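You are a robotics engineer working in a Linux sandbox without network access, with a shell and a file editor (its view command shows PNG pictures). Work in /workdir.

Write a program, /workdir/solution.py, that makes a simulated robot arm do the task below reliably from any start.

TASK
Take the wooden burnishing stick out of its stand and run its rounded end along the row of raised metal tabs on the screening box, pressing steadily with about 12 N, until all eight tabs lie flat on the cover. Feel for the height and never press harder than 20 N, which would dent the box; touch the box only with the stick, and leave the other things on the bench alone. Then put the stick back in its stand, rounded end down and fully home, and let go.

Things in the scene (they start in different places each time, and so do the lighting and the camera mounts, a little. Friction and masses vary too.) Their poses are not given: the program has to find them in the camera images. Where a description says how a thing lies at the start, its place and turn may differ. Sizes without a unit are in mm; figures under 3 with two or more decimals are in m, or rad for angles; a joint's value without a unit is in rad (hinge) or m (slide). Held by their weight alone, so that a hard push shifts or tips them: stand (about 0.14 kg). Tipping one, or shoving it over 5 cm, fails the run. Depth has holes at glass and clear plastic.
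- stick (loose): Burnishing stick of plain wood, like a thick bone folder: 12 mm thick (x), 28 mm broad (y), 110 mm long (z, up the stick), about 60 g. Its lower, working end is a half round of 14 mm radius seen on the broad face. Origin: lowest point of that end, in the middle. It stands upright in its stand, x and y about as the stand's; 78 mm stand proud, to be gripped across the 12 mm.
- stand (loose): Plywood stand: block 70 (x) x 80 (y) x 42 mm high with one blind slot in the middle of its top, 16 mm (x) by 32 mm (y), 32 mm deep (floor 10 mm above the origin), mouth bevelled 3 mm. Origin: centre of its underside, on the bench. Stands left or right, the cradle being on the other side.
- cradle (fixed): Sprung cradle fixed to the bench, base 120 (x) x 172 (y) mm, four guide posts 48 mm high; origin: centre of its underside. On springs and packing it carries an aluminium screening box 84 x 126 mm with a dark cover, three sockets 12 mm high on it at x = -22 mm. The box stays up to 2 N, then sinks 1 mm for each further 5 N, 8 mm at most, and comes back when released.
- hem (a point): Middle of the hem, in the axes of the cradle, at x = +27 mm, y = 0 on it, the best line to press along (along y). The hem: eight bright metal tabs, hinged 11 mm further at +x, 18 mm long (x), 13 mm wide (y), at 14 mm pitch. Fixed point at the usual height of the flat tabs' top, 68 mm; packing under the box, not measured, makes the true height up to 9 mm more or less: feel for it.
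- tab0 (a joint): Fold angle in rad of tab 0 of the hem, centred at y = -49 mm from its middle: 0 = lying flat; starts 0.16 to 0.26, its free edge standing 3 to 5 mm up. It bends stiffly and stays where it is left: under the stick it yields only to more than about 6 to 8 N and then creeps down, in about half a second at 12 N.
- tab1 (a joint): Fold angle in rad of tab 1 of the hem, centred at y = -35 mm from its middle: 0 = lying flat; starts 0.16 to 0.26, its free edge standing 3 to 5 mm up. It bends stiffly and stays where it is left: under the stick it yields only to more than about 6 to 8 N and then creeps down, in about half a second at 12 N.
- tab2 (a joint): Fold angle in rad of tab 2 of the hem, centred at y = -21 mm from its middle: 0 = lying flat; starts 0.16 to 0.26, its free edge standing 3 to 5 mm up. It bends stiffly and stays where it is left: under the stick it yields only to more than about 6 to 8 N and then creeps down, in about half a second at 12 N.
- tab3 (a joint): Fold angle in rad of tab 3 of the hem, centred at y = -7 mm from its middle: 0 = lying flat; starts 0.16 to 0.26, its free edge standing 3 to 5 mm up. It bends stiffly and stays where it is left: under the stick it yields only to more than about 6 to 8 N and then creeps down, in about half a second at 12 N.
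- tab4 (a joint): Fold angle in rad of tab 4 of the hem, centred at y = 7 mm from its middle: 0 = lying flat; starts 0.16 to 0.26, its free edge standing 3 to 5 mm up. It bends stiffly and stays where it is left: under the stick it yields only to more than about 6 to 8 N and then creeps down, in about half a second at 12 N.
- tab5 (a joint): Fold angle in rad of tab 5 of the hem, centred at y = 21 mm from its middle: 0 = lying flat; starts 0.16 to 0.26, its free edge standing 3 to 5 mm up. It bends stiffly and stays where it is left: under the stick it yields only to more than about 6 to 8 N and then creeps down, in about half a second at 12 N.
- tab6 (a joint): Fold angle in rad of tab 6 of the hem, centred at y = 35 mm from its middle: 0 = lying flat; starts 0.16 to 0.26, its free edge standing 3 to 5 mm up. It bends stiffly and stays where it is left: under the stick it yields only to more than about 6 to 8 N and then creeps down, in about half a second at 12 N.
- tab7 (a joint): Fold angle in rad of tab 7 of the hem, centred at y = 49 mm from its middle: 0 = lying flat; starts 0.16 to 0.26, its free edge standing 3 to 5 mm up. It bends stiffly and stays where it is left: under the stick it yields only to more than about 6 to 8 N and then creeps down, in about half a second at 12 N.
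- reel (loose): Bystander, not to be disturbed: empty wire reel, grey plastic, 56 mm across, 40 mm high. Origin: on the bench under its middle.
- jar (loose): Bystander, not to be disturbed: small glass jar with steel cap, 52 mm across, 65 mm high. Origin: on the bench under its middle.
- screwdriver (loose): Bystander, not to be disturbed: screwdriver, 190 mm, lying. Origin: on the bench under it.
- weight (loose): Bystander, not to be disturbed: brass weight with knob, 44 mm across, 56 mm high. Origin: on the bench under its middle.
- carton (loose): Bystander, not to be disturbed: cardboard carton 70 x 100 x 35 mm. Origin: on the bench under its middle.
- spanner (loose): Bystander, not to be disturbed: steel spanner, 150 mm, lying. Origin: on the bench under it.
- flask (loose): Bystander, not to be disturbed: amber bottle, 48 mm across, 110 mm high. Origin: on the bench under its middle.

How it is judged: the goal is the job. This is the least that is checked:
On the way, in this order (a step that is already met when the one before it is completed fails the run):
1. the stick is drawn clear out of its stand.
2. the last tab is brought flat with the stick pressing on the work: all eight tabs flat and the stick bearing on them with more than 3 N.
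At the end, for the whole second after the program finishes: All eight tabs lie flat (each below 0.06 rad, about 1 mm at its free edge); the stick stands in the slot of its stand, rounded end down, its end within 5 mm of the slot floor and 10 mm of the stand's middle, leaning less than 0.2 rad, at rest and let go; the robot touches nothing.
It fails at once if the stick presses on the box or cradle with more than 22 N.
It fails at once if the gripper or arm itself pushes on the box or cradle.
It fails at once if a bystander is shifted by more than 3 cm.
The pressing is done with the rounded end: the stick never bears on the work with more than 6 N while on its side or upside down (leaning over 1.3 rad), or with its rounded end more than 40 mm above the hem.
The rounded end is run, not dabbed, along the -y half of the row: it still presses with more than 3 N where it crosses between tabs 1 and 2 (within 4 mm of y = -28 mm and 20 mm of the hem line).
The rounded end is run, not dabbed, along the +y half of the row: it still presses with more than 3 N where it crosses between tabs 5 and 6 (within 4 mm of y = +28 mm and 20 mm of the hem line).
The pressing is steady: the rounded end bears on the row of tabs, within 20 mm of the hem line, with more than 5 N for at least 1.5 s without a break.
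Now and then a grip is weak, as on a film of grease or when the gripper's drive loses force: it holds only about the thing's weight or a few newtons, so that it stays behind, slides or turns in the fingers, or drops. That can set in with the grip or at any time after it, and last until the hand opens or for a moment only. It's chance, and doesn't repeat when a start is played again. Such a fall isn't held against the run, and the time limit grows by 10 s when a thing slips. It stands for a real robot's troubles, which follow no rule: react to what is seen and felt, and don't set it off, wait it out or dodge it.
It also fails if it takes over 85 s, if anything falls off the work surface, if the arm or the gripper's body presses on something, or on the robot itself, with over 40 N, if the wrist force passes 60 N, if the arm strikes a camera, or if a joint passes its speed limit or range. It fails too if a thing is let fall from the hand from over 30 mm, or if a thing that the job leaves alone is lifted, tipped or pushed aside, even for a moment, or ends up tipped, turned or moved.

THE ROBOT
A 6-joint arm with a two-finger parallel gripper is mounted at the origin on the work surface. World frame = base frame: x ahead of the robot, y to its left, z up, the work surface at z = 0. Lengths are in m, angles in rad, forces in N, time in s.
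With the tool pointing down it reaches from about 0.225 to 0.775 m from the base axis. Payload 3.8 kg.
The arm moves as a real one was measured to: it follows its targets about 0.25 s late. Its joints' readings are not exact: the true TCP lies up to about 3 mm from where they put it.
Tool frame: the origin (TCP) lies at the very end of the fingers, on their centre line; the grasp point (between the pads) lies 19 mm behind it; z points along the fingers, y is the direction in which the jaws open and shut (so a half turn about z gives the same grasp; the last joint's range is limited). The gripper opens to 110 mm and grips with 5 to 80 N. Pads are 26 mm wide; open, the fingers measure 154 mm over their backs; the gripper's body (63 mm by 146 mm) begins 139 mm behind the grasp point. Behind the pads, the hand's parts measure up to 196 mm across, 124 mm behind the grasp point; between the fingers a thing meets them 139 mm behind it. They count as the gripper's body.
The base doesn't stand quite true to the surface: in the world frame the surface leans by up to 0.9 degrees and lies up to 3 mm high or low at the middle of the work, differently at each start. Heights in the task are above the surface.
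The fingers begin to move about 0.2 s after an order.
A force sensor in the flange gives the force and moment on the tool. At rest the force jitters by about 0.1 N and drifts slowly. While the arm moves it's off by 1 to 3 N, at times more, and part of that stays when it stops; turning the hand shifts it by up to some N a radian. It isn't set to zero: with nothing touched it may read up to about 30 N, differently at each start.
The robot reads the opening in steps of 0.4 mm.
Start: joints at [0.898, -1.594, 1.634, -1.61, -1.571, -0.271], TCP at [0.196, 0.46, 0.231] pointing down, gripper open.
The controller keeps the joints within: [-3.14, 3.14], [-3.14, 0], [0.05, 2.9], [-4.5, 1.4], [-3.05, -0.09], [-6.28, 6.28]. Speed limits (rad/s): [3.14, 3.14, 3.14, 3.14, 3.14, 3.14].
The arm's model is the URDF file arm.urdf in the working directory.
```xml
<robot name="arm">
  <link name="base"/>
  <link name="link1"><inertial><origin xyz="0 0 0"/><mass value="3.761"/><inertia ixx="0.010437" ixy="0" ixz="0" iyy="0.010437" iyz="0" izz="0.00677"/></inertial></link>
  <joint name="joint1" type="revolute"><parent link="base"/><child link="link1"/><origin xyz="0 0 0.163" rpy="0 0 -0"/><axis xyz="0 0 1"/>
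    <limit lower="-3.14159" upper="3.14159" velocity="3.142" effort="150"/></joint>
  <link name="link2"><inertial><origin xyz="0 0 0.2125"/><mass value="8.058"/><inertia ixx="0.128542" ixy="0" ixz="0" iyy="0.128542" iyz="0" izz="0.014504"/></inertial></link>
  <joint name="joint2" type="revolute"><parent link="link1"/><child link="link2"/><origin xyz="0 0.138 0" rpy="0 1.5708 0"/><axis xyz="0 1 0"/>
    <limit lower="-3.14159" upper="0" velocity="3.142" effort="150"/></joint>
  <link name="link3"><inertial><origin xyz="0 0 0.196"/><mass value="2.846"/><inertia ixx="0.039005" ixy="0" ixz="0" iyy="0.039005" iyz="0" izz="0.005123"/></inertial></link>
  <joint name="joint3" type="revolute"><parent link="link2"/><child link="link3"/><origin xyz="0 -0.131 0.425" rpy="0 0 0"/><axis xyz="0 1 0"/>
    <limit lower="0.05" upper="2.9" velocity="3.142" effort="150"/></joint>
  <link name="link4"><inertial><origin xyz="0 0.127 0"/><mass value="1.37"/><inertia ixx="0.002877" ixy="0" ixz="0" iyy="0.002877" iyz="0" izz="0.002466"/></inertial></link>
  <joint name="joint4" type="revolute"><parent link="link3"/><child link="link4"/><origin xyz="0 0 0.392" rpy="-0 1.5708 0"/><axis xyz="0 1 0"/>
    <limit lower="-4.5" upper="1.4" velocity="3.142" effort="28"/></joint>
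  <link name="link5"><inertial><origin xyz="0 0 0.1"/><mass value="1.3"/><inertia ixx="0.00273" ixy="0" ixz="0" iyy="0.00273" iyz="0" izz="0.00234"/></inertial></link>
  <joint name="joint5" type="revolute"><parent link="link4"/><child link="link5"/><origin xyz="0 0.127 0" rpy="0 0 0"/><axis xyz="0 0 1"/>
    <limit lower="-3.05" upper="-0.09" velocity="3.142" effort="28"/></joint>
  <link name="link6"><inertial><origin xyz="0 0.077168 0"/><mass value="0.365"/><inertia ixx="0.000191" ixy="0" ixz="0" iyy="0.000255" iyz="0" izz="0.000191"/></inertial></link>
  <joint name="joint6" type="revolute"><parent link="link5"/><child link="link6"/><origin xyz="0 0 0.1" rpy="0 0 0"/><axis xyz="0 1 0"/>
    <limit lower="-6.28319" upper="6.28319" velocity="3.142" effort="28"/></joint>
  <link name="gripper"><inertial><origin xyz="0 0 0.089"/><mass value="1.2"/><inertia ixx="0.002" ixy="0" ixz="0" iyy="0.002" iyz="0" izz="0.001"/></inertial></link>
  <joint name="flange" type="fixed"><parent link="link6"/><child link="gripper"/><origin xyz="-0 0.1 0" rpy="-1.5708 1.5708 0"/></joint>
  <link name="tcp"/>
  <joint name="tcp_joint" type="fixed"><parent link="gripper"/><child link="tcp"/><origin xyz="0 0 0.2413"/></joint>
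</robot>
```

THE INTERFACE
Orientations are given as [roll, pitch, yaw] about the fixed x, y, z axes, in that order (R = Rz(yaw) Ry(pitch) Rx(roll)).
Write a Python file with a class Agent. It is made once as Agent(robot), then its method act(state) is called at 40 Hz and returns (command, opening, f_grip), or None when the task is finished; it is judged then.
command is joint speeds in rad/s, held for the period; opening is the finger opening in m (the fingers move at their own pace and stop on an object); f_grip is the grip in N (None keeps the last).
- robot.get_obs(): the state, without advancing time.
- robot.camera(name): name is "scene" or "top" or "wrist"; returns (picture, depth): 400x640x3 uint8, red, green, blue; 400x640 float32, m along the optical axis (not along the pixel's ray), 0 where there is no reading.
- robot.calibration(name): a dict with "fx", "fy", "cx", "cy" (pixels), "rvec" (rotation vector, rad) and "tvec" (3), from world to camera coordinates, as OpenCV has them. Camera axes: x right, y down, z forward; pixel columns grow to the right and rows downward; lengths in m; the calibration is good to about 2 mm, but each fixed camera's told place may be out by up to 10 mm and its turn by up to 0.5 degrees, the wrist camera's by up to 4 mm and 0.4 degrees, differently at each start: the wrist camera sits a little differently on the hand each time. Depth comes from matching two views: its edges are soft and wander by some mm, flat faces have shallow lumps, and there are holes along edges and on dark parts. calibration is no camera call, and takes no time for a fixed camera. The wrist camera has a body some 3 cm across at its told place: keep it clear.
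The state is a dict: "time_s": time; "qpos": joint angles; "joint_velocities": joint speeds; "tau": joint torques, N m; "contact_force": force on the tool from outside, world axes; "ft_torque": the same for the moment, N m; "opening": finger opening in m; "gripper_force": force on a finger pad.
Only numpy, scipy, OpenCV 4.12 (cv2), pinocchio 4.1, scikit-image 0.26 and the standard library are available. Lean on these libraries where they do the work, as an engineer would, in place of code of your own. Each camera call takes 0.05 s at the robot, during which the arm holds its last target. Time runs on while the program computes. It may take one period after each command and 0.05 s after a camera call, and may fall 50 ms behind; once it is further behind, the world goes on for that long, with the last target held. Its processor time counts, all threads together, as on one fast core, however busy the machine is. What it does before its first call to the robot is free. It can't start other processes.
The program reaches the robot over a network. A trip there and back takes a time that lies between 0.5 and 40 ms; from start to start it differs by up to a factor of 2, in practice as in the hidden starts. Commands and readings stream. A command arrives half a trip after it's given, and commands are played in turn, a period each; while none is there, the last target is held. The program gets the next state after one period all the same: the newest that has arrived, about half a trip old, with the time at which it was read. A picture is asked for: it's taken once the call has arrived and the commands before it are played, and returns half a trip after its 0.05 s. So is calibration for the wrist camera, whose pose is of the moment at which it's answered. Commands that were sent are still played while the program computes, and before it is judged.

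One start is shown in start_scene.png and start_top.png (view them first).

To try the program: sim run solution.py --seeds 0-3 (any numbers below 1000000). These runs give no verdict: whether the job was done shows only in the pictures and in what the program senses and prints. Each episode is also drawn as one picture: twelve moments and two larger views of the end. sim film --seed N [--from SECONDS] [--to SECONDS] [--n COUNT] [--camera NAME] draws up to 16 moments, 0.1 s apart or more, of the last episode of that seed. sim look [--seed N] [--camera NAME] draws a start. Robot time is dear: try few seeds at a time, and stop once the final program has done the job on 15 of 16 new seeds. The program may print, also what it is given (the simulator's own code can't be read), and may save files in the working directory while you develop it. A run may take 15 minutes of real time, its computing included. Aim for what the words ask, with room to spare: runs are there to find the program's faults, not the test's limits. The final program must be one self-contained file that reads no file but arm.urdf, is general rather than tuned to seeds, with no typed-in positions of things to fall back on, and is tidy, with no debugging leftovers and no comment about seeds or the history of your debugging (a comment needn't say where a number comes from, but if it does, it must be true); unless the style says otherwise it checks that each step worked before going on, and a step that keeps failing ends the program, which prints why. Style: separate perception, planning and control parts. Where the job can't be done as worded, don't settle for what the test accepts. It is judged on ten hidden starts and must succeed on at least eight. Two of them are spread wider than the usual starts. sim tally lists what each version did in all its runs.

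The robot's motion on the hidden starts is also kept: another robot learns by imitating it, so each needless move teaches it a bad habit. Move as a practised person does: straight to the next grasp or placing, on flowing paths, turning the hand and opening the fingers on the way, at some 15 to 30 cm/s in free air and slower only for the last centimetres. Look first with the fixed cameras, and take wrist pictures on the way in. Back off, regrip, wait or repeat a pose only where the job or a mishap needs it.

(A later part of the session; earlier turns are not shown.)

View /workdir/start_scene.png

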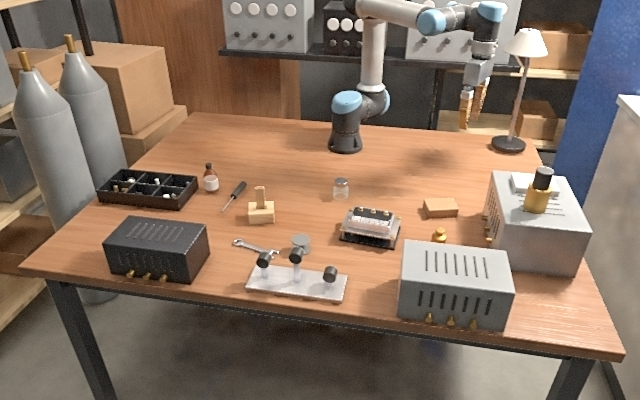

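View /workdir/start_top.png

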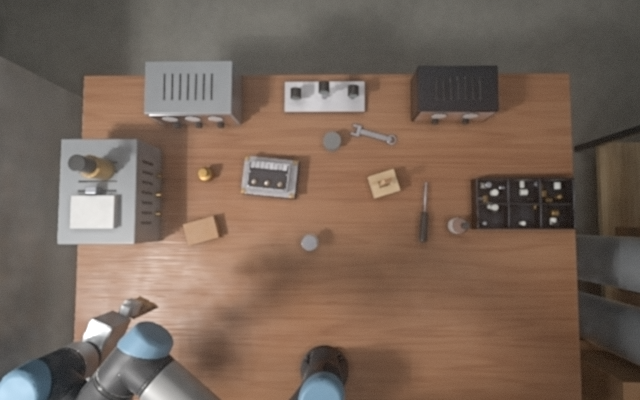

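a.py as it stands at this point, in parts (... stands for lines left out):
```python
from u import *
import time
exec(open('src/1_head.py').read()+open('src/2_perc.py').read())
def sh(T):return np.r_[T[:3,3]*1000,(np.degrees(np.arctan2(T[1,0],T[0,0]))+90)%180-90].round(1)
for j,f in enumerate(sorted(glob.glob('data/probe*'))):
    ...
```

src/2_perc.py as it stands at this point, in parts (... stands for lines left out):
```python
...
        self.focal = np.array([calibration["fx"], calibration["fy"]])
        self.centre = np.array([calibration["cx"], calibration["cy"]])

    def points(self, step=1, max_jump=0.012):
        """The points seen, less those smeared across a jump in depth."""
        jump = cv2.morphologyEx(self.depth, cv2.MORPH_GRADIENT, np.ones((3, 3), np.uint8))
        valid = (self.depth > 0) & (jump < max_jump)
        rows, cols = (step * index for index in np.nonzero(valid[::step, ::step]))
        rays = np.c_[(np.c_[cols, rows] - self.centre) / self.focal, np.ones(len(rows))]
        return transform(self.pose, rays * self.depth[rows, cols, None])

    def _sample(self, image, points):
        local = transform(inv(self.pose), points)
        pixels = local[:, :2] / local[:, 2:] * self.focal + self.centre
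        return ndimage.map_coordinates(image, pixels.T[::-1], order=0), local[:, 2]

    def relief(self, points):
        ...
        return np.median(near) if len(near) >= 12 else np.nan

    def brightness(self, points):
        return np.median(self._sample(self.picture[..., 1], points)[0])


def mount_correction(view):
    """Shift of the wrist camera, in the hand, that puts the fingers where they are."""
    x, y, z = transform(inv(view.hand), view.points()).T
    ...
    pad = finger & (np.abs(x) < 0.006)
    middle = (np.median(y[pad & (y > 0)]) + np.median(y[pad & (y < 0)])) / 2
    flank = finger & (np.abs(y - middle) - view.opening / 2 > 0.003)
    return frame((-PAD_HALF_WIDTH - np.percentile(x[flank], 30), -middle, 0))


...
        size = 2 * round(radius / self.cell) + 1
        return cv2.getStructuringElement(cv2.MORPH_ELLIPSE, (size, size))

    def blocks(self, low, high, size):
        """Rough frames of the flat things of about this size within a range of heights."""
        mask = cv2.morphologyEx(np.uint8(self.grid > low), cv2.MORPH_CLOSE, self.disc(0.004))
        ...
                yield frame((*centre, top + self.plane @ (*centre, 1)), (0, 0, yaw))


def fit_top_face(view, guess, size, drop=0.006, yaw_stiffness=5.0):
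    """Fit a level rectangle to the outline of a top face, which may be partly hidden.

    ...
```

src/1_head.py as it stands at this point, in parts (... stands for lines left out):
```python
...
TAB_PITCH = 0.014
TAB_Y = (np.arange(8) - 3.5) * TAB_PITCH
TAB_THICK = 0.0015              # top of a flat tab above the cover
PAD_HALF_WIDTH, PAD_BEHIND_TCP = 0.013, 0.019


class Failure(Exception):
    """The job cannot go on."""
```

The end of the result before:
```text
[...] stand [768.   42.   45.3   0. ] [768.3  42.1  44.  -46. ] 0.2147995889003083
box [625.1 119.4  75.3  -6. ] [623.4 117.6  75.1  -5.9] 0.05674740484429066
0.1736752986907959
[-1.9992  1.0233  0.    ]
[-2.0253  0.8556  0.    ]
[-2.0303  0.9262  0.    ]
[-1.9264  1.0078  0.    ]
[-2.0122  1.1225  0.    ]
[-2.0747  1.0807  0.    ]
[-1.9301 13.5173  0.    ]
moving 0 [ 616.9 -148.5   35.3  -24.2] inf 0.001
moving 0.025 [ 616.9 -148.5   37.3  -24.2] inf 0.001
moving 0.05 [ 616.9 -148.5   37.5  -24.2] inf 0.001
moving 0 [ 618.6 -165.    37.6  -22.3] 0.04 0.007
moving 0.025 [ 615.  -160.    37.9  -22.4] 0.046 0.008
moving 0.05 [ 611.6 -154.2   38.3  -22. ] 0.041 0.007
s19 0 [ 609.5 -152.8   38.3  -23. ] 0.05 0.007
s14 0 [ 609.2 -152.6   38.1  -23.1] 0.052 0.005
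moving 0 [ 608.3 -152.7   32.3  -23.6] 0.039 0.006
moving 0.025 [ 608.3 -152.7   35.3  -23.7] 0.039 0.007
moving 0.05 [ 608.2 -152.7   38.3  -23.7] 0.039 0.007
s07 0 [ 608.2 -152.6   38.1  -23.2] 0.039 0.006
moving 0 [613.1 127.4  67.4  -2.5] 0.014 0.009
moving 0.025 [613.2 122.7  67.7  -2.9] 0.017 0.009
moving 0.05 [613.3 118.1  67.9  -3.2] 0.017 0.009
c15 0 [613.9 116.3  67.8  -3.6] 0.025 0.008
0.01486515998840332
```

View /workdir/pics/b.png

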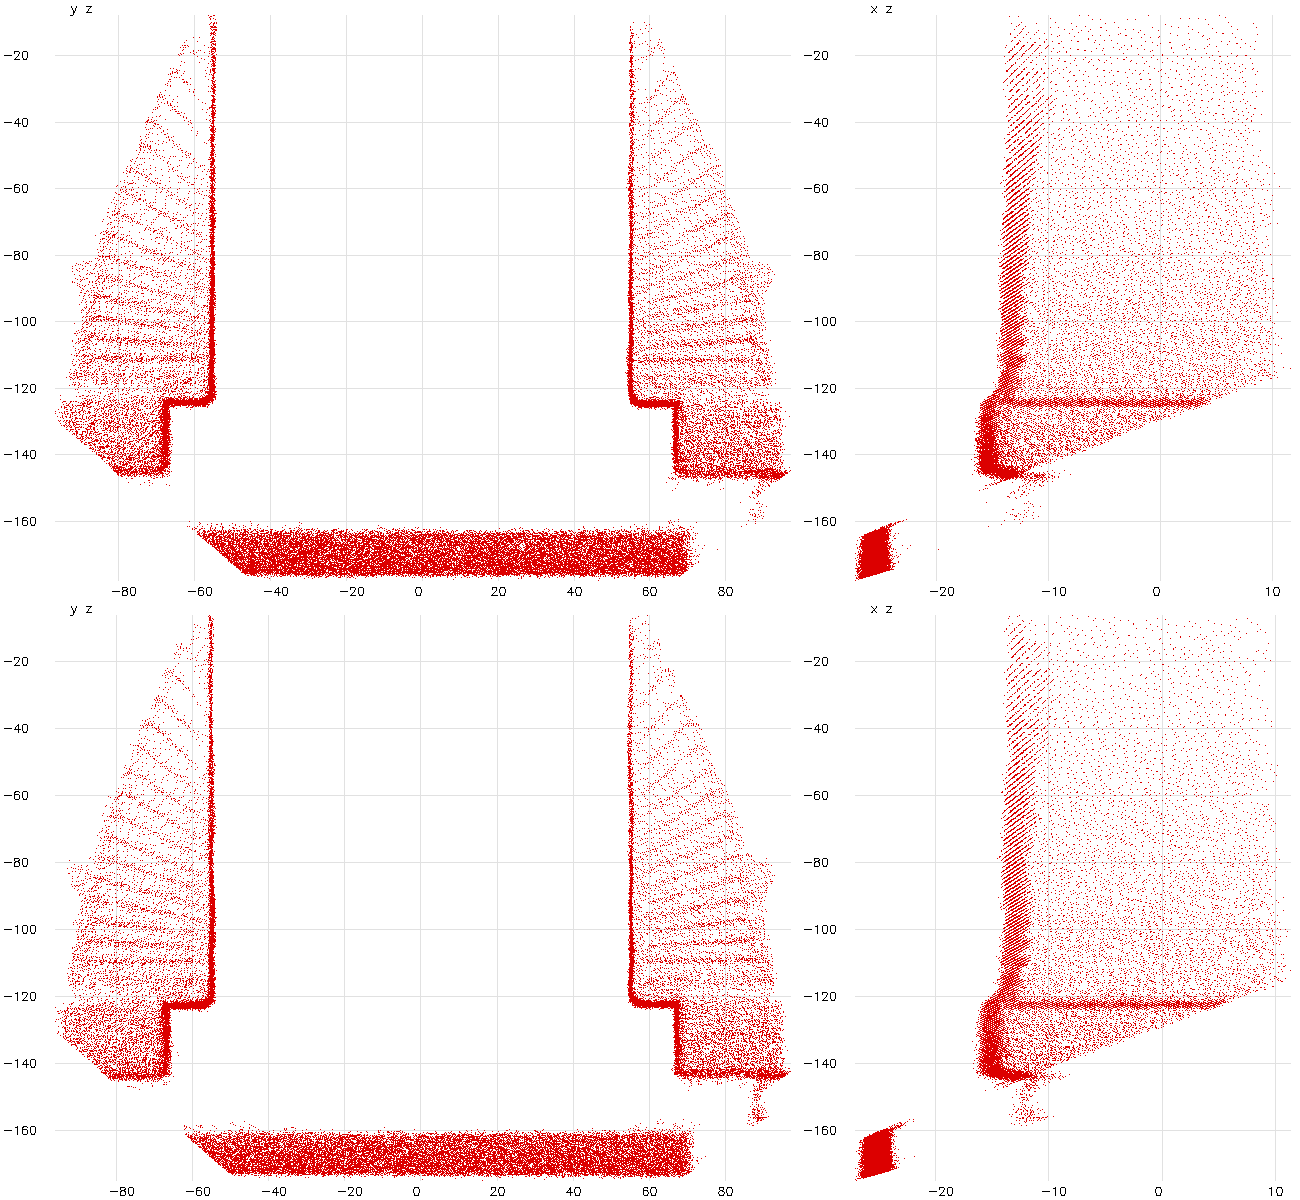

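```bash
cd /workdir; python - <<'E'
s=open('src/2_perc.py').read()
s=s.replace('''    def points(self, step=1, max_jump=0.012):
        """The points seen, less those smeared across a jump in depth."""''','''    def points(self, step=1, max_jump=0.012, mask=True):
        """The points seen, less those smeared across a jump in depth."""''').replace("(jump < max_jump)\n","(jump < max_jump) & mask\n")
s=s.replace("def _sample(self, image, points):","def _sample(self, image, points, order=0):").replace("order=0), local","order=order), local")
s=s.replace("return np.median(self._sample(self.picture[..., 1], points)[0])","return self._sample(np.float32(self.picture[..., 1]), points, order=1)[0]")
s=s.replace('''    return frame((-PAD_HALF_WIDTH - np.percentile(x[flank], 30), -middle, 0))''','''    root = ((np.abs(np.abs(y - middle) - view.opening / 2 - 0.006) < 0.003)
            & (np.abs(z + FINGER_LENGTH) < 0.01) & (np.abs(x) < 0.007))
    shift = np.array([-PAD_HALF_WIDTH - np.percentile(x[flank], 30), -middle,
                      -FINGER_LENGTH - np.median(z[root])])
    if not norm(shift) < 0.012:
        raise Failure("the wrist camera does not show the fingers where they should be")
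    return frame(shift)''')
s+='''

def align_with_tabs(view, box):
    """Turn the box's frame so that +x is the tabs' side and y runs along their edge."""
    xs, ys = np.arange(0.008, 0.031, 0.0005), np.linspace(TAB_Y[0], TAB_Y[-1], 40)

    def profile(pose):
        return view.brightness(transform(pose, lattice(xs, ys))).reshape(len(xs), len(ys))

    box = max((box, box @ HALF_TURN), key=lambda pose: np.median(profile(pose)[xs > 0.023]))
    shade = profile(box)
    dark_width = np.sum(shade < (shade.min(0) + shade.max(0)) / 2, 0) * (xs[1] - xs[0])
    return box @ frame(turn=(0, 0, -np.polyfit(ys, dark_width, 1)[0]))


def survey(view):
    """Find the stand and the box from above; also returns the bench's height map."""
    points = view.points(max_jump=np.inf)
    bench = HeightMap(points, 0.004)
    tall = points[np.abs(bench.height(points) - 0.105) < 0.04]
    stands = []
    for block in bench.blocks(0.028, 0.052, STAND_SIZE):
        stick = tall[norm(tall[:, :2] - block[:2, 3], axis=1) < 0.028]
        if len(stick) >= 4:
            for guess in (block, block @ QUARTER_TURN):
                pose, misfit = fit_top_face(view, guess, STAND_SIZE, drop=0.012)
                thick, broad, _ = transform(inv(pose), stick).std(0)
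                stands.append((pose, misfit + 0.1 * (thick > broad)))
    boxes = [fit_top_face(view, block, BOX_SIZE, drop=0.010)
             for block in bench.blocks(0.050, 0.088, BOX_SIZE)]
    stand, box = (min(fits, key=lambda fit: fit[1], default=(None, np.inf))
                  for fits in (stands, boxes))
    if stand[1] > 0.3 or box[1] > 0.2:
        return None
    return stand[0], align_with_tabs(view, box[0]), bench


def tab_gaps(view, box):
    """How far each tab stands off the cover near its free edge; NaN if hidden."""
    def level(x_from, x_to, y):
        patch = lattice(np.linspace(x_from, x_to, 6), y + np.linspace(-0.004, 0.004, 9))
        return view.level(transform(box, patch), 0.010)

    return np.array([level(0.0225, 0.0275, y) - level(0.006, 0.015, y) - TAB_THICK
                     for y in TAB_Y])


def stick_distance(points):
    """Signed distance from the stick's surface of points given in its own frame."""
    x, y, z = np.moveaxis(points, -1, 0)
    beyond = np.array([np.abs(x) - STICK_THICK / 2,
                       np.hypot(y, np.minimum(z - STICK_RADIUS, 0)) - STICK_RADIUS,
                       z - STICK_LENGTH])
    return norm(np.maximum(beyond, 0), axis=0) + np.minimum(beyond.max(0), 0)


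def beyond_hand(view, points):
    """The points that do not belong to the hand."""
    x, y, z = transform(inv(view.hand), points).T
    outward = np.abs(y) - view.opening / 2
    finger = (z < 0.006) & (np.abs(x) < 0.02) & (outward > -0.003) & (outward < 0.012 - 0.4 * z)
    return points[~finger & (z > -0.11)]


def stick_in_stand(view, stand):
    """Pose of the stick standing in the slot, from its top face; None if it isn't there."""
    points = transform(inv(stand), beyond_hand(view, view.points(step=2)))
    points = points[np.all(np.abs(points - (0, 0, 0.09)) < (0.024, 0.045, 0.03), 1)]
    if len(points) < 20:
        return None
    face = points[points[:, 2] > np.percentile(points[:, 2], 85) - 0.005]
    top = np.r_[np.percentile(face[:, :2], (4, 96), axis=0).mean(0), np.median(face[:, 2])]
    axis = top - (0, 0, STICK_RADIUS - SLOT_DEPTH)
    axis /= norm(axis)
    return stand @ frame(top - STICK_LENGTH * axis, np.cross((0, 0, 1), axis))


def stick_in_hand(view, grip, above):
    """Pose of the stick in the hand's frame, from the strip seen between the fingers.

    It may have slid and turned between the pads since it was at `grip`. Whatever is
    lower than `above` is ignored. None if no stick is seen.
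    """
    points = view.points(step=2)
    points = transform(inv(view.hand), points[points[:, 2] > above])
    points = points[np.all(np.abs(points) < (0.1, view.opening / 4, 0.112), 1)]
    if len(points) < 15:
        return None
    points = points[::1 + len(points) // 120]
    pad = np.array([0, 0, -PAD_BEHIND_TCP])
    across = np.abs(grip[1, :3]) > 0.7

    def slipped(p):
        return (frame(pad, (0, p[0], 0)) @ frame(-pad) @ grip
                @ frame(p[1] * np.cross(grip[1, :3], (0, 0, 1)) + (0, 0, p[2])))

    def distance(p):
        """Distance from the stick's outline in the plane between the pads."""
        x, y, z = transform(inv(slipped(p)), points).T
        side = (np.hypot(y, np.minimum(z - STICK_RADIUS, 0)) - STICK_RADIUS if across[0]
                else np.maximum(np.abs(x) - STICK_THICK / 2, -z))
        return np.maximum(side, z - STICK_LENGTH)

    def start(turn, sideways):
        along = transform(inv(slipped((turn, sideways, 0))), points)[:, 2]
        return turn, sideways, np.percentile(along, 90) - STICK_LENGTH

    def refine(p):
        p = least_squares(lambda p: np.r_[distance(p), 0.002 * p[0]], p, loss="cauchy",
                          f_scale=0.0007, x_scale=(30, 1, 1), ftol=1e-3, gtol=None).x
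        return p, np.mean(np.abs(distance(p)) < 0.0015)

    p, explained = refine(start(0, 0))
    if explained < 0.85:
        starts = [start(*s) for s in product(np.arange(-1.5, 1.55, 0.1),
                                             np.arange(-0.015, 0.016, 0.005))]
        best = min(starts, key=lambda s: np.minimum(np.abs(distance(s)), 0.005).mean()
                   + 0.0003 * abs(s[0]))
        p, explained = max((p, explained), refine(best), key=lambda fit: fit[1])
    return slipped(p) if explained > 0.6 else None


def fallen_stick(view, bench, box):
    """Pose of a stick lying about: the wooden thing that the survey did not show."""
    hue, saturation, _ = cv2.split(cv2.cvtColor(cv2.blur(view.picture, (3, 3)),
                                                cv2.COLOR_RGB2HSV))
    plane = bench_plane(view.points(step=4, max_jump=0.03))
    points = view.points(max_jump=0.02, mask=(hue > 3) & (hue < 30) & (saturation > 45))
    if view.hand is not None:
        points = beyond_hand(view, points)
    before = cv2.dilate(bench.grid * (bench.grid > 0.008), bench.disc(0.004))[bench.index(points)]
    on_cradle = np.all(np.abs(transform(inv(box), points)[:, :2]) < (0.075, 0.1), 1)
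    height = points[:, 2] - points[:, :2] @ plane[:2] - plane[2]
    points = points[(height > np.where(on_cradle, 0, before) + 0.007) & (height < 0.14)]
    mask = np.zeros_like(bench.grid, bool)
    mask[bench.index(points)] = True
    labels = ndimage.label(mask)[0][bench.index(points)]
    for label, count in Counter(labels).most_common(4):
        pose = fit_stick(points[labels == label], view.pose[:3, 3]) if count > 80 else None
        if pose is not None:
            return pose
    return None


def fit_stick(points, eye):
    """Fit the stick to a cluster of points seen from `eye`; None if it is something else."""
    points = points[::1 + len(points) // 1500]
    middle = points.mean(0)
    along, _, normal = np.linalg.svd(points - middle, full_matrices=False)[2]
    normal *= np.sign(normal @ (eye - middle))
    centre = frame(middle - normal * STICK_THICK / 2)
    centre[:3, :3] = np.c_[normal, np.cross(along, normal), along]
    to_end = frame((0, 0, -STICK_LENGTH / 2))
    on_edge = frame((STICK_THICK / 2 - STICK_RADIUS, 0, 0)) @ QUARTER_TURN
    fits = []
    for roll, flip in product((frame(), on_edge), (0, np.pi)):
        def pose(p, guess=centre @ roll @ frame(turn=(flip, 0, 0))):
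            return guess @ frame(p[:3], p[3:]) @ to_end

        def residual(p, pose=pose):
            local = transform(inv(pose(p)), points)
            off_centre = np.percentile(local[:, 2], (0.5, 99.5)).mean() - STICK_LENGTH / 2
            return np.r_[stick_distance(local), np.full(len(local) // 30, off_centre)]

        fit = least_squares(residual, np.zeros(6), loss="soft_l1", f_scale=0.001, ftol=1e-3,
                            gtol=None, x_scale=(1, 1, 1, 30, 30, 30), max_nfev=20)
        fits.append((fit.cost, pose(fit.x)))
    best = min(fits, key=lambda fit: fit[0])[1]
    local = transform(inv(best), points)
    on_stick = np.abs(stick_distance(local)) < 0.003
    if on_stick.mean() < 0.7 or np.ptp(local[on_stick, 2]) < 0.85 * STICK_LENGTH:
        return None
    return best


'''
open('src/2_perc.py','w').write(s)
s=open('src/1_head.py').read()
s=s.replace("0.013, 0.019\n","0.013, 0.019\nFINGER_LENGTH = 0.123           # from the tip to the shoulder at its root\n")
open('src/1_head.py','w').write(s)
E
cat > src/3_plan.py <<'E'
# ------------------------------------------------------------------------------ planning
# A grip is the stick's pose in the hand's frame.

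def make_grip(closing, lean, along):
    """Grip that closes along a stick axis, its TCP `along` the stick from the round end.

    With no lean the fingers point down the stick towards the round end.
    """
    hand = frame((0, 0, along))
    hand[:3, :3] = np.c_[np.cross(closing, (0, 0, -1)), closing, (0, 0, -1)]
    return inv(hand @ frame(turn=(0, lean, 0)))


# Low on the stick, so that the drag at its end has little leverage on the pads.
WORKING_GRIP = make_grip((1, 0, 0), 0, SLOT_DEPTH + 0.012)


class Kinematics:
    def __init__(self):
        self.model = pin.buildModelFromUrdf("arm.urdf")
        self.data = self.model.createData()
        self.tcp = self.model.getFrameId("tcp")

    def forward(self, q):
        pin.framesForwardKinematics(self.model, self.data, q)
        return self.data.oMf[self.tcp].homogeneous

    def inverse(self, pose, q, iterations=3):
        for _ in range(iterations):
            error = np.concatenate(difference(self.forward(q), pose))
            jacobian = pin.computeFrameJacobian(self.model, self.data, q, self.tcp,
                                                pin.LOCAL_WORLD_ALIGNED)
            q = q + jacobian.T @ np.linalg.solve(jacobian @ jacobian.T + 1e-5 * np.eye(6), error)
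        return q

    def in_range(self, q, margin):
        return np.all((q > self.model.lowerPositionLimit + margin)
                      & (q < self.model.upperPositionLimit - margin))

    def follow(self, q, pose):
        """Joint angles after a straight move to a pose; None if the arm can't make it."""
        start = self.forward(q)
        shift, turn = difference(start, pose)
        for share in np.linspace(0.1, 1, 10):
            step = displaced(start, share * shift, share * turn)
            q = self.inverse(step, q)
            if not (self.in_range(q, 0.2) and close_to(self.forward(q), step, 0.002, 0.02)
                    and step[2, 2] < -0.2):
                return None
        return q


def hand_for(stick, grip, near):
    """Hand pose that holds the stick at a pose, whichever way round is less of a turn."""
    return min((stick @ inv(grip), stick @ HALF_TURN @ inv(grip)),
               key=lambda hand: norm(difference(near, hand)[1]))


def seated(stand):
    """Pose of the stick when fully home."""
    return raised(stand, -SLOT_DEPTH)


def on_hem(box, y):
    """Pose of the stick resting on the flat hem."""
    return box @ frame((HEM_X, y, TAB_THICK))


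def plan_run(box, hand, tabs):
    """Start and end, along the hem, of a run over the given tabs.

    It leads away from the wrist camera, so that finished tabs come into its view, and
    covers at least three tabs.
    """
    first = min(max(min(tabs) - 1, 0), len(TAB_Y) - 3)
    last = max(min(max(tabs) + 1, len(TAB_Y) - 1), 2)
    ends = TAB_Y[first], TAB_Y[last]
    return ends if hand[:3, 0] @ box[:3, 1] > 0 else ends[::-1]


def travel_height(bench, start, end):
    """Height at which the stick's end clears what stands between two places."""
    line = np.linspace(start[:3, 3], end[:3, 3], 60)
    return cv2.dilate(bench.grid, bench.disc(0.035))[bench.index(line)].max() + 0.03


def hand_outline(opening):
    """Points on the fingers, and on the rest of the hand, wrist and camera."""
    fingers = [(x, side * (opening / 2 + share * min(0.003 - 0.42 * z, 0.042)), z)
               for x, share, z in lattice(np.linspace(-1, 1, 7) * PAD_HALF_WIDTH,
                                          (0, 0.5, 1), np.arange(0, -0.15, -0.005))
               for side in (-1, 1)]
    span = np.linspace(-1, 1, 7)
    block = lattice(span, span, span)
    body = np.vstack([block * (0.032, 0.075, 0.042) + (0, 0, -0.2),
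                      block * 0.018 + (-0.073, 0.01, -0.221),
                      block * (0.05, 0.05, 0.08) + (0, 0, -0.32)])
    return np.array(fingers), body


def plan_pick_up(kinematics, q, stick, stand, around, bench):
    """Choose a slanted grasp of a fallen stick from which it can be stood in its stand.

    `around` is a fine height map without the stick. Returns the hand's pose, the
    opening and the stick's pose in the stand; None if no grasp is clear and in reach.
    """
    bulk = cv2.dilate(bench.grid, bench.disc(0.016))
    options = []
    for closing, gap in product(((1, 0, 0), (-1, 0, 0), (0, 1, 0), (0, -1, 0)), (0.02, 0.008)):
        if abs(stick[2, :3] @ closing) > 0.72:
            continue
        opening = gap + (STICK_THICK if closing[0] else 2 * STICK_RADIUS)
        half_depth = STICK_RADIUS if closing[0] else STICK_THICK / 2
        fingers, body = hand_outline(opening)
        for lean, side, along in product((0.8, 1.05, 1.3, 0.55), (-1, 1), (0.055, 0.068, 0.082)):
            hand = stick @ inv(make_grip(closing, side * lean, along))
            if hand[2, 2] > -0.5:
                continue
            beneath = hand[:3, 2] - stick[:3, 2] * (hand[:3, 2] @ stick[:3, 2])
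            hand[:3, 3] += beneath / norm(beneath) * (
                half_depth - 0.003 - PAD_HALF_WIDTH * np.cos(lean))
            tips, rest = transform(hand, fingers), transform(hand, body)
            if (np.min(around.height(tips) - around.grid[around.index(tips)]) > 0.001
                    and np.min(bench.height(rest) - bulk[bench.index(rest)]) > 0.015):
                options.append((2 * abs(lean - 0.8) + 30 * along - 80 * gap, hand, opening, body))
    plans = []
    for cost, hand, opening, body in sorted(options, key=lambda option: option[0]):
        if plans and cost > plans[0][0]:
            break
        q_grasp = kinematics.follow(q, hand)
        if q_grasp is None:
            continue
        for home in (seated(stand), seated(stand) @ HALF_TURN):
            placing = home @ inv(stick) @ hand
            rest = transform(placing, body)
            q_above = kinematics.follow(q_grasp, raised(placing, 0.12))
            if (q_above is not None and kinematics.follow(q_above, placing) is not None
                    and np.min(bench.height(rest) - bulk[bench.index(rest)]) > 0.015):
                travel = np.abs(q_grasp - q).max() + np.abs(q_above - q_grasp).max()
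                plans.append((cost + 0.15 * travel, hand, opening, home))
    return min(plans, key=lambda plan: plan[0])[1:] if plans else None


E
cat > src/4_ctrl.py <<'E'
# ------------------------------------------------------------------------------- control

TRAVEL_SPEED, APPROACH_SPEED, ACCELERATION = 0.28, 0.15, 0.7
TURN_RADIUS = 0.22              # a radian of turn takes as long as this much travel
MAX_JOINT_SPEED = 2.2
PICTURE_AGE = 0.055             # of a picture, at the first state that follows it
PRESS_FORCE, FORCE_LIMIT = 12.0, 18.0
CRADLE_STIFFNESS = 5000.0
RUN_SPEED = 0.014


@dataclass
class Stroke:
    """A straight shift and turn with a trapezoidal speed profile."""

    shift: np.ndarray
    turn: np.ndarray
    speed: float
    elapsed: float = 0.0

    def __post_init__(self):
        length = max(norm(self.shift), TURN_RADIUS * norm(self.turn))
        self.ramp = max(min(self.speed / ACCELERATION, np.sqrt(length / ACCELERATION)), 0.05)
        self.span = max(length / self.speed, self.ramp)

    @property
    def remaining(self):
        return max(self.span + self.ramp - self.elapsed, 0.0)

    @property
    def progress(self):
        def covered(t):
            return np.clip(t, 0, self.ramp) ** 2 / (2 * self.ramp) + max(t - self.ramp, 0)

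        return (covered(self.elapsed) - covered(self.elapsed - self.span)) / self.span


class Arm:
    """Drives the hand along strokes that add up, so that overlapping ones round corners.

    Methods that take time are generators that yield once per control period.
    """

    def __init__(self, robot, kinematics):
        self.robot, self.kinematics = robot, kinematics
        self.forces = deque(maxlen=10)
        self.sense(robot.get_obs())
        self.q = np.array(self.state["qpos"])
        self.base = self.target = self.goal = self.pose
        self.strokes = deque()
        self.opening, self.grip_force = self.state["opening"], None
        self.lens = robot.calibration("wrist")
        self.mount = inv(self.pose) @ camera_pose(self.lens)

    def sense(self, state):
        self.state = state
        self.pose = self.kinematics.forward(np.array(state["qpos"]))
        self.forces.append(np.array(state["contact_force"]))

    def force(self, samples):
        return np.mean(list(self.forces)[-samples:], 0)

    def look(self):
        picture, depth = self.robot.camera("wrist")
        state = self.robot.get_obs()
        hand = self.kinematics.forward(state["qpos"] - PICTURE_AGE * state["joint_velocities"])
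        return View(picture, depth, self.lens, hand @ self.mount, hand, state["opening"])

    def command(self):
        """Advance the strokes by one period; returns what the robot is to be sent."""
        while self.strokes and not self.strokes[0].remaining:
            stroke = self.strokes.popleft()
            self.base = displaced(self.base, stroke.shift, stroke.turn)
        self.target = self.base
        for stroke in self.strokes:
            stroke.elapsed += PERIOD
            share = stroke.progress
            self.target = displaced(self.target, share * stroke.shift, share * stroke.turn)
        speeds = (self.kinematics.inverse(self.target, self.q) - self.q) / PERIOD
        speeds /= max(1.0, np.abs(speeds).max() / MAX_JOINT_SPEED)
        self.q = self.q + speeds * PERIOD
        if not self.kinematics.in_range(self.q, 0.03):
            raise Failure("the move would take a joint out of its range")
        return speeds, self.opening, self.grip_force

    def move(self, pose, speed=TRAVEL_SPEED):
        """Start a stroke that, on top of those under way, ends at the pose."""
        self.strokes.append(Stroke(*difference(self.goal, pose), speed))
        self.goal = pose

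    def nudge(self, shift):
        """Shift the target at once."""
        self.base, self.goal = frame(shift) @ self.base, frame(shift) @ self.goal

    def halt(self):
        """Drop all strokes and take the target back to where the hand now is."""
        self.strokes.clear()
        self.base = self.goal = self.target
        self.move(self.pose)

    def wait(self, done, timeout):
        """Wait for a condition; returns whether it came about."""
        for _ in range(round(timeout / PERIOD)):
            if done():
                return True
            yield
        return False

    def nearly_done(self, lead=0.0):
        """Wait until the strokes have at most `lead` seconds to run."""
        while any(stroke.remaining > lead for stroke in self.strokes):
            yield

    def arrive(self, tolerance, axes=3):
        """Wait until the hand is at its goal; with axes=2, above or below it."""
        def there():
            shift, turn = difference(self.pose, self.goal)
            return norm(shift[:axes]) < tolerance and norm(turn) < 8 * tolerance

        if not (yield from self.wait(there, 8.0)):
            raise Failure("the arm does not reach its target")

    def rise_to(self, height):
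        yield from self.wait(lambda: self.pose[2, 3] > height, 3.0)

    def guarded(self, threshold, tolerance):
        """Go on to the goal, but halt if something pushes back; returns whether it did."""
        zero = self.force(10)

        def blocked():
            return (self.force(2) - zero)[2] > threshold

        yield from self.wait(lambda: blocked() or close_to(self.pose, self.goal, tolerance, 0.05),
                             5.0)
        if blocked():
            self.halt()
        return blocked()

    def close(self, force):
        """Close the fingers; returns whether they hold something."""
        self.opening, self.grip_force = 0.0, force
        openings = deque(maxlen=4)

        def stopped():
            openings.append(self.state["opening"])
            return openings[-1] < 0.004 or (len(openings) == 4 and np.ptp(openings) < 0.0005
                                            and self.state["gripper_force"] > 0.5 * force)

        yield from self.wait(stopped, 1.0)
        return self.holding

    @property
    def holding(self):
        return self.state["opening"] > STICK_THICK / 2

    def release(self, opening):
        self.opening = opening
        if not (yield from self.wait(lambda: self.state["opening"] > opening - 0.003, 2.0)):
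            raise Failure("the fingers do not open")


class Press:
    """Feels for the work and then holds the pressing force on it."""

    def __init__(self, arm):
        self.arm = arm
        self.zero = arm.force(10)
        self.trim = 0.0

    @property
    def force(self):
        return (self.arm.force(2) - self.zero)[2]

    def step(self):
        """Head for the height at which the cradle's springs would give the force.

        That height is reckoned from where the hand is, not from its target, so the
        arm's lag does not make the loop overshoot.
        """
        excess = (self.force - PRESS_FORCE) / CRADLE_STIFFNESS
        if self.force > 0.4 * PRESS_FORCE:
            self.trim = np.clip(self.trim + 0.5 * excess * PERIOD, -0.0004, 0.0004)
        wanted = self.arm.pose[2, 3] + excess + self.trim
        self.arm.nudge((0, 0, 0.5 * (wanted - self.arm.goal[2, 3])))


E
cat > src/5_job.py <<'E'
# ----------------------------------------------------------------------------------- job

WORKING_FORCE, PLACING_FORCE = 70.0, 20.0
LOOKING_OPENING, GRASPING_OPENING = 0.075, 0.036
FLAT_GAP = 0.0006               # a tab that stands off less than this counts as flat
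MAX_TRIES = 5


class Job:
    """The steps of the job. Each checks its outcome and returns the step to take next."""

    def __init__(self, robot, arm):
        self.robot, self.arm = robot, arm
        self.stand = self.box = self.bench = self.grip = None
        self.raised_tabs = set(range(len(TAB_Y)))
        self.tries = Counter()

    def run(self):
        self.look_around()
        step = self.reach_for_stick
        while step:
            self.tries[step] += 1
            if self.tries[step] > MAX_TRIES + 1:
                raise Failure(f"the step '{step.__name__}' keeps failing")
            step = yield from step()
        if self.raised_tabs:
            raise Failure(f"tabs {sorted(self.raised_tabs)} would not lie flat")
        print("Done: all tabs are flat and the stick is home.")

    @property
    def work_left(self):
        return self.raised_tabs and self.tries[self.burnish] < MAX_TRIES

    def top_view(self):
        calibration = self.robot.calibration("top")
        return View(*self.robot.camera("top"), calibration, camera_pose(calibration))

    def look_around(self):
        for _ in range(MAX_TRIES):
            if found := survey(self.top_view()):
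                break
        else:
            raise Failure("the stand with its stick and the box are not both to be seen")
        self.stand, self.box, self.bench = found
        self.bench.forget_movers(self.stand)
        self.arm.mount = mount_correction(self.arm.look()) @ self.arm.mount

    def locate_stand(self, view):
        pose, misfit = fit_top_face(view, self.stand, STAND_SIZE, yaw_stiffness=40)
        if misfit < 0.15:
            self.stand = pose
        return misfit < 0.15

    def locate_box(self, view):
        pose, misfit = fit_top_face(view, self.box, BOX_SIZE, yaw_stiffness=300)
        if misfit < 0.15:
            self.box = pose
        return misfit < 0.15

    def check_grip(self, view, surface):
        """Measure the grip above a surface; returns whether the stick is in the hand."""
        grip = stick_in_hand(view, self.grip, surface[2, 3] + 0.012) if self.arm.holding else None
        if grip is not None:
            self.grip = grip
        return grip is not None

    @property
    def grip_is_good(self):
        return close_to(inv(self.grip), inv(WORKING_GRIP), 0.006, 0.15)

    def carry_over(self, stick, clearance):
        """Start carrying the stick to above a pose, rising first as far as need be."""
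        arm = self.arm
        height = max(travel_height(self.bench, arm.pose @ self.grip, stick),
                     stick[2, 3] + clearance)
        rise = height - (arm.goal @ self.grip)[2, 3]
        if rise > 0:
            arm.move(raised(arm.goal, rise))
        yield from arm.wait(lambda: (arm.target @ self.grip)[2, 3] > height - 0.03, 2.0)
        arm.move(hand_for(raised(stick, height - stick[2, 3]), self.grip, arm.goal))
        yield from arm.nearly_done(0.25)
        arm.move(hand_for(raised(stick, clearance), self.grip, arm.goal), APPROACH_SPEED)
        yield from arm.arrive(0.008, axes=2)

    def reach_for_stick(self):
        arm = self.arm
        arm.opening = LOOKING_OPENING
        grasp = hand_for(seated(self.stand), WORKING_GRIP, arm.goal)
        arm.move(raised(grasp, 0.135))
        yield from arm.nearly_done(0.4)
        arm.move(raised(grasp, 0.055), APPROACH_SPEED)
        yield from arm.arrive(0.015, axes=2)
        surveyed = self.stand
        for _ in range(MAX_TRIES):
            if self.locate_stand(view := arm.look()):
                break
            yield
        else:
            raise Failure("the wrist camera does not show the stand")
        if self.tries[self.reach_for_stick] == 1:
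            self.bench.origin += (self.stand - surveyed)[:2, 3]
            self.box = frame((self.stand - surveyed)[:3, 3]) @ self.box
        if not self.go_round_stick(view):
            return self.pick_up
        return self.take_stick

    def go_round_stick(self, view):
        """Start bringing the fingers round the stick; returns whether it is in its stand."""
        stick = stick_in_stand(view, self.stand)
        if stick is None:
            return False
        lean = difference(frame(), inv(self.stand) @ stick)[1][0]
        upright = self.stand @ frame(turn=(lean, 0, 0))
        upright[:3, 3] = stick[:3, 3]
        self.arm.move(hand_for(upright, WORKING_GRIP, self.arm.goal), APPROACH_SPEED)
        return True

    def take_stick(self):
        arm = self.arm
        blocked = yield from arm.guarded(8.0, 0.04)
        if not blocked:
            arm.opening = GRASPING_OPENING
            blocked = yield from arm.guarded(8.0, 0.004)
        if blocked:
            yield from self.clear_stand()
            return self.reach_for_stick
        if not (yield from arm.close(WORKING_FORCE)):
            yield from arm.release(GRASPING_OPENING)
            yield from self.clear_stand()
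            return self.reach_for_stick
        self.grip, grasp = WORKING_GRIP, arm.goal
        arm.move(raised(grasp, 0.07), APPROACH_SPEED)
        yield from arm.rise_to(grasp[2, 3] + 0.012)
        if not (self.check_grip(arm.look(), self.stand) and self.grip_is_good):
            print("The stick slipped while being drawn; gripping it afresh.")
            arm.halt()
            yield from arm.release(GRASPING_OPENING)
            return self.regrip
        return self.burnish if self.work_left else self.put_back

    def regrip(self):
        yield from self.arm.arrive(0.003)
        self.locate_stand(view := self.arm.look())
        return self.take_stick if self.go_round_stick(view) else self.pick_up

    def clear_stand(self):
        """Raise the open fingers above the top of the stick."""
        top = self.stand[2, 3] + STICK_PROUD
        self.arm.move(raised(self.arm.goal, max(top + 0.035 - self.arm.goal[2, 3], 0)), 0.2)
        yield from self.arm.rise_to(top + 0.02)

    def burnish(self):
        arm = self.arm
        hand = hand_for(on_hem(self.box, 0), self.grip, arm.goal)
        start, end = plan_run(self.box, hand, self.raised_tabs)
        yield from self.carry_over(on_hem(self.box, start), 0.025)
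        if not self.check_grip(view := arm.look(), self.box):
            return self.pick_up
        if not self.grip_is_good:
            print("The stick slipped on the way; taking it back to grip it afresh.")
            return self.put_back
        if not self.locate_box(view):
            return self.burnish if self.work_left else self.put_back
        arm.move(hand_for(raised(on_hem(self.box, start), 0.007), self.grip, arm.goal), 0.08)
        if not (yield from arm.guarded(5.0, 0.002)):
            steady = yield from self.run_along(start, end)
        else:
            steady = False

        lifted_from = arm.pose[2, 3]
        arm.move(raised(arm.goal, 0.055), 0.2)
        yield from arm.rise_to(lifted_from + 0.035)
        if not self.check_grip(view := arm.look(), self.box):
            return self.pick_up
        self.locate_box(view)
        self.raised_tabs -= set(np.flatnonzero(tab_gaps(view, self.box) < FLAT_GAP))
        if not (steady and self.grip_is_good):
            print("The stick gave way while pressing; taking it back to its stand.")
            return self.put_back
        return self.burnish if self.work_left else self.put_back

    def run_along(self, start, end):
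        """Press and run along the hem; returns False if the stick gave way."""
        arm, press = self.arm, Press(self.arm)
        lowest = hand_for(on_hem(self.box, start), self.grip, arm.goal)[2, 3] - 0.008
        direction = self.box[:3, 1] * np.sign(end - start)
        left, speed, pressed = abs(end - start), 0.0, 0.0
        for _ in range(round((8 + 2 * left / RUN_SPEED) / PERIOD)):
            if arm.pose[2, 3] < lowest or not arm.holding:
                break
            press.step()
            firm = press.force > 0.85 * PRESS_FORCE
            pressed += PERIOD * firm
            running = pressed > 0.2 and 0.6 * PRESS_FORCE < press.force < FORCE_LIMIT
            speed += 0.2 * (RUN_SPEED * running - speed)
            arm.nudge(direction * np.clip(left, 0, speed * PERIOD))
            left -= speed * PERIOD
            if left < -0.5 * RUN_SPEED:
                return True
            yield
        return False

    def put_back(self):
        arm = self.arm
        yield from self.carry_over(self.stand, 0.025)
        if not self.check_grip(view := arm.look(), self.stand):
            return self.pick_up
        self.locate_stand(view)
        home = hand_for(seated(self.stand), self.grip, arm.goal)
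        fingers = transform(home, hand_outline(view.opening)[0])
        short = max(self.stand[2, 3] + 0.004 - fingers[:, 2].min(), 0)
        arm.grip_force = PLACING_FORCE
        arm.move(raised(home, SLOT_DEPTH + 0.004), 0.1)
        blocked = yield from arm.guarded(6.0, 0.012)
        if not blocked:
            yield from arm.arrive(0.0015, axes=2)
            arm.move(raised(home, short + 0.002), 0.05)
            blocked = yield from arm.guarded(6.0, 0.003)
        if blocked and arm.pose[2, 3] > home[2, 3] + SLOT_DEPTH / 2:
            print("The stick caught on the stand; trying again.")
            return self.put_back
        if not blocked:
            arm.move(raised(home, short - 0.002), 0.008)
            yield from arm.guarded(2.0, 0.0005)
        yield from arm.release(view.opening + GRASPING_OPENING - STICK_THICK)
        if self.work_left and close_to(self.grip, WORKING_GRIP, 0.06, 0.35):
            return self.regrip
        return self.leave_stick

    def leave_stick(self):
        arm = self.arm
        yield from self.clear_stand()
        if self.work_left:
            return self.reach_for_stick
        self.locate_stand(view := arm.look())
        stick = stick_in_stand(view, self.stand)
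        if stick is None or not close_to(stick, seated(self.stand), 0.004, 0.17):
            print("The stick is not home; seating it again.")
            return self.reach_for_stick
        yield from arm.nearly_done()
        return None

    def find_fallen_stick(self):
        """Bring the wrist camera over the fallen stick; returns its pose and the view."""
        arm = self.arm
        arm.halt()
        arm.opening = 0.11
        arm.move(raised(arm.goal, max(0.17 - arm.goal[2, 3], 0)))
        yield from arm.arrive(0.01)
        places = [self.box, self.stand]
        for _ in range(MAX_TRIES):
            stick = fallen_stick(view := arm.look(), self.bench, self.box)
            if stick is None and stick_in_stand(view, self.stand) is not None:
                return None, view
            seen = stick
            if stick is None:
                seen = fallen_stick(self.top_view(), self.bench, self.box)
            if seen is not None:
                place = transform(seen, (0, 0, STICK_LENGTH / 2))
                if stick is not None and norm((place - view.pose[:3, 3])[:2]) < 0.14:
                    return stick, view
            elif places:
                place = places.pop()[:3, 3]
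            else:
                break
            hand = hand_for(frame((*place[:2], 0.12)), WORKING_GRIP, arm.goal)
            arm.move(hand @ frame((0.04, 0, 0)))
            yield from arm.arrive(0.005)
        raise Failure("the stick fell and is nowhere to be seen")

    def pick_up(self):
        print("The stick is out of the hand; looking for it.")
        arm = self.arm
        stick, view = yield from self.find_fallen_stick()
        if stick is None:
            return self.reach_for_stick
        points = beyond_hand(view, view.points())
        around = HeightMap(points[stick_distance(transform(inv(stick), points)) > 0.004], 0.003)
        plan = plan_pick_up(arm.kinematics, arm.q, stick, self.stand, around, self.bench)
        if plan is None:
            raise Failure("the stick lies where it cannot be grasped safely")
        hand, arm.opening, home = plan
        self.grip = inv(hand) @ stick
        height = travel_height(self.bench, stick, self.stand) + 0.06
        arm.move(raised(hand, height - hand[2, 3]))
        yield from arm.nearly_done(0.2)
        arm.move(raised(hand, 0.008), APPROACH_SPEED)
        if (yield from arm.guarded(8.0, 0.008)):
            return self.pick_up
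        arm.move(hand, 0.02)
        yield from arm.guarded(3.0, 0.001)
        if not (yield from arm.close(WORKING_FORCE)):
            return self.pick_up
        arm.move(raised(hand, height - hand[2, 3]), APPROACH_SPEED)
        yield from arm.nearly_done(0.2)
        above = home @ inv(self.grip)
        arm.move(raised(above, height - above[2, 3]))
        yield from arm.nearly_done(0.2)
        return self.put_back


class Agent:
    def __init__(self, robot):
        self.arm = Arm(robot, Kinematics())
        self.steps = Job(robot, self.arm).run()

    def act(self, state):
        self.arm.sense(state)
        try:
            next(self.steps)
            return self.arm.command()
        except StopIteration:
            return None
        except Failure as reason:
            print(f"Stopped: {reason}.")
            return None
E
python - <<'E'
s=open('/workdir/src/2_perc.py').read()
s=s.replace('''    def blocks(self, low''','''    def forget_movers(self, stand):
        """Remove the arm and the stick, which will not stay where they were seen."""
        self.grid[cv2.dilate(np.uint8(self.grid > 0.28), self.disc(0.012)) > 0] = 0
        self.grid = cv2.medianBlur(self.grid, 3)
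        span = np.arange(-0.035, 0.035, self.cell / 2)
        self.grid[self.index(transform(stand, lattice(span, span)))] = STAND_HEIGHT

    def blocks(self, low''')
open('/workdir/src/2_perc.py','w').write(s)
E
cat > dev_tail.py <<'E'


# ---- development recorder (not part of the solution)
import pickle as _p, time as _t, traceback as _tb
np.set_printoptions(precision=1,suppress=True,linewidth=170)
_R=dict(log=[],views=[],ev=[]);_A=[None]
def _sh(T):
    return None if T is None else np.r_[T[:3,3]*1000,np.degrees(pin.rpy.matrixToRpy(T[:3,:3]))]
def _now():return _A[0].arm.state['time_s']
def _wrap(n,fmt):
    f=globals()[n]
    def g(*a,**k):
        t=_t.process_time();r=f(*a,**k);print(f'  {_now():.2f} {n} [{(_t.process_time()-t)*1000:.0f}ms]',*fmt(r,a));_R['ev'].append((_now(),n,len(_R['views'])-1,[x for x in a if isinstance(x,(np.ndarray,float,tuple))],r));return r
    globals()[n]=g
_wrap('fit_top_face',lambda r,a:(a[2],_sh(r[0]),round(r[1],3)))
_wrap('align_with_tabs',lambda r,a:(_sh(r),))
_wrap('mount_correction',lambda r,a:(_sh(r)[:3],))
_wrap('tab_gaps',lambda r,a:(np.array2string(r*1000,precision=2),))
_wrap('stick_in_stand',lambda r,a:(None if r is None else _sh(inv(a[1])@r),))
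_wrap('stick_in_hand',lambda r,a:(None if r is None else _sh(inv(WORKING_GRIP)@r),None if r is None else _sh(inv(a[1])@r)))
_wrap('fallen_stick',lambda r,a:(_sh(r),))
_wrap('plan_pick_up',lambda r,a:(r and (_sh(r[0]),r[1]),))
_vi=View.__init__
def _v(s,*a,**k):
    _vi(s,*a,**k);_R['views'].append(dict(s.__dict__,t=_now()))
View.__init__=_v
def _step(n):
    f=getattr(Job,n)
    def g(s,*a):
        print(f'{_now():.2f} >> {n}');_R['ev'].append((_now(),n));_A[0].phase=(n,_now());_A[0].count[n]+=1;r=yield from f(s,*a);_R['ev'].append((_now(),'end_'+n));return r
    g.__name__=n;setattr(Job,n,g)
for _n in('reach_for_stick','take_stick','regrip','burnish','run_along','put_back','leave_stick','pick_up'):_step(_n)
def _inject(s,out):return out
_Base=Agent
class Agent(_Base):
    def __init__(s,robot):
        _A[0]=s;s.phase=('',0);s.count=Counter();super().__init__(robot)
    def act(s,st):
        try:out=super().act(st)
        except Exception:print(_tb.format_exc());out=None
        if out is not None:out=_inject(s,out)
        _R['log'].append((st,s.arm.pose,s.arm.target))
        if out is None or st['time_s']>84:
            _p.dump(_R,open(f'/workdir/data/run_{_t.time_ns()}.pkl','wb'));print('saved',len(_R['log']));return None
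        return out
E
cat > build.sh <<'E'
cd /workdir; cat src/*.py > solution.py; cat solution.py dev_tail.py > dev.py
E
sh build.sh; sim run dev.py --seeds 4
```

```text
seed 4: ran (85.42 s, 0.14 s of it while the program computed)
  peaks (forces smoothed over 0.04 s; joint_speed as a share of its limit): {'wrist_N': 9.02, 'joint_speed': 0.22}
  printed:
      0.02 fit_top_face [4ms] (0.07, 0.08) [ 644.8 -197.    39.2    0.    -0.   162.9] 0.088
      0.02 fit_top_face [4ms] (0.07, 0.08) [ 644.9 -196.9   39.4    0.     0.  -105.1] 0.267
      0.02 fit_top_face [8ms] (0.084, 0.126) [474.  263.   68.9   0.   -0.  173. ] 0.071
      0.02 align_with_tabs [0ms] [474.  263.   68.9   0.    0.   -7.1]
      0.02 mount_correction [23ms] [ 1.6  0.4 -3.3]
    0.02 >> reach_for_stick
      3.58 fit_top_face [7ms] (0.07, 0.08) [ 653.3 -198.6   42.6    0.    -0.   163.5] 0.058
      3.58 stick_in_stand [4ms] [ -0.    0.2 -31.7   1.    0.2   0. ]
    3.58 >> take_stick
      5.33 stick_in_hand [9ms] [ 0.  -0.6 -0.5 -1.1 -0.   0. ] [ 0.  -0.6 -0.5 -1.1 -0.   0. ]
    5.33 >> burnish
      8.02 stick_in_hand [4ms] [ 0.  -0.5 -0.3 -0.9 -0.   0. ] [ 0.   0.1  0.2  0.2 -0.   0. ]
      8.02 fit_top_face [8ms] (0.084, 0.126) [477.7 261.9  71.5   0.    0.   -6.9] 0.045
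    8.74 >> run_along
      31.34 stick_in_hand [5ms] [ 0.  -0.6 -0.6 -1.  -0.   0. ] [ 0.  -0.1 -0.2 -0.1 -0.   0. ]
      31.34 fit_top_face [8ms] (0.084, 0.126) [478.4 261.6  71.9   0.    0.   -6.7] 0.045
      31.34 tab_gaps [0ms] [ nan  nan  nan  nan  nan  nan  nan 1.64]
    The stick gave way while pressing; taking it back to its stand.
    31.34 >> put_back
      33.90 stick_in_hand [5ms] [ 0.  -0.2 -0.6 -0.8 -0.   0. ] [ 0.   0.4 -0.   0.2 -0.   0. ]
      33.90 fit_top_face [8ms] (0.07, 0.08) [ 653.3 -197.9   42.1    0.    -0.   163.9] 0.086
    36.25 >> regrip
      36.25 fit_top_face [7ms] (0.07, 0.08) [ 652.5 -199.    42.1    0.    -0.   164.1] 0.057
      36.25 stick_in_stand [4ms] [  0.1   0.4 -31.8   1.8  -0.3  -0. ]
    36.25 >> take_stick
      37.18 stick_in_hand [9ms] [ 0.  -2.   0.1 -7.2 -0.   0. ] [ 0.  -2.   0.1 -7.2 -0.   0. ]
    37.18 >> burnish
      39.88 stick_in_hand [5ms] [ 0.  -2.   0.3 -7.3 -0.   0. ] [ 0.  -0.1  0.2 -0.1 -0.   0. ]
      39.88 fit_top_face [4ms] (0.084, 0.126) [477.8 263.1  70.7   0.    0.   -6.6] 0.027
    40.62 >> run_along
      43.92 stick_in_hand [6ms] [ 0.  -0.7 10.2 -6.3 -0.   0. ] [ 0.   0.1 10.   0.9 -0.   0. ]
      43.92 fit_top_face [4ms] (0.084, 0.126) [477.8 263.3  70.9   0.    0.   -6.6] 0.035
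      43.92 tab_gaps [4ms] [ nan  nan  nan  nan  nan  nan  nan 1.05]
    The stick gave way while pressing; taking it back to its stand.
    43.92 >> put_back
      46.49 stick_in_hand [7ms] [ 0.  -0.2 10.  -6.  -0.   0. ] [ 0.   0.6 -0.1  0.3 -0.   0. ]
      46.49 fit_top_face [4ms] (0.07, 0.08) [ 653.1 -198.    42.1    0.    -0.   164.2] 0.127
    49.02 >> regrip
      49.02 fit_top_face [3ms] (0.07, 0.08) [ 653.  -198.7   42.1    0.    -0.   164.3] 0.065
      49.02 stick_in_stand [8ms] [  0.1   0.4 -31.8   1.8  -0.3  -0. ]
    49.02 >> take_stick
      50.37 stick_in_hand [8ms] [ 0.  -1.9  0.7 -7.8 -0.   0. ] [ 0.  -1.9  0.7 -7.8 -0.   0. ]
    50.37 >> burnish
      53.07 stick_in_hand [5ms] [ 0.  -1.9  0.4 -7.6 -0.   0. ] [ 0.   0.  -0.3  0.1 -0.   0. ]
      53.07 fit_top_face [8ms] (0.084, 0.126) [477.8 262.4  70.6   0.    0.   -6.6] 0.021
    53.77 >> run_along
      76.37 stick_in_hand [5ms] [ 0.  -2.5  0.8 -8.3 -0.   0. ] [ 0.  -0.6  0.3 -0.6 -0.   0. ]
      76.37 fit_top_face [8ms] (0.084, 0.126) [478.  262.2  70.4   0.    0.   -6.5] 0.034
      76.37 tab_gaps [0ms] [ nan  nan  nan  nan  nan  nan  nan 0.51]
    The stick gave way while pressing; taking it back to its stand.
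    76.37 >> put_back
      78.94 stick_in_hand [6ms] [ 0.  -2.3  0.6 -8.  -0.   0. ] [ 0.   0.2 -0.2  0.2 -0.   0. ]
      78.94 fit_top_face [4ms] (0.07, 0.08) [ 652.8 -197.6   41.9    0.    -0.   164. ] 0.111
    81.29 >> regrip
      81.29 fit_top_face [4ms] (0.07, 0.08) [ 653.4 -198.9   42.1    0.    -0.   164.6] 0.058
      81.29 stick_in_stand [8ms] [ -0.1   0.5 -32.    2.2   0.5   0. ]
    81.29 >> take_stick
      82.64 stick_in_hand [7ms] [ 0.  -1.2  0.5 -2.  -0.   0. ] [ 0.  -1.2  0.5 -2.  -0.   0. ]
    82.64 >> burnish
    saved 3301
seed 4 drawn, picture: /workdir/pics/film_5_4.png
1 run
```

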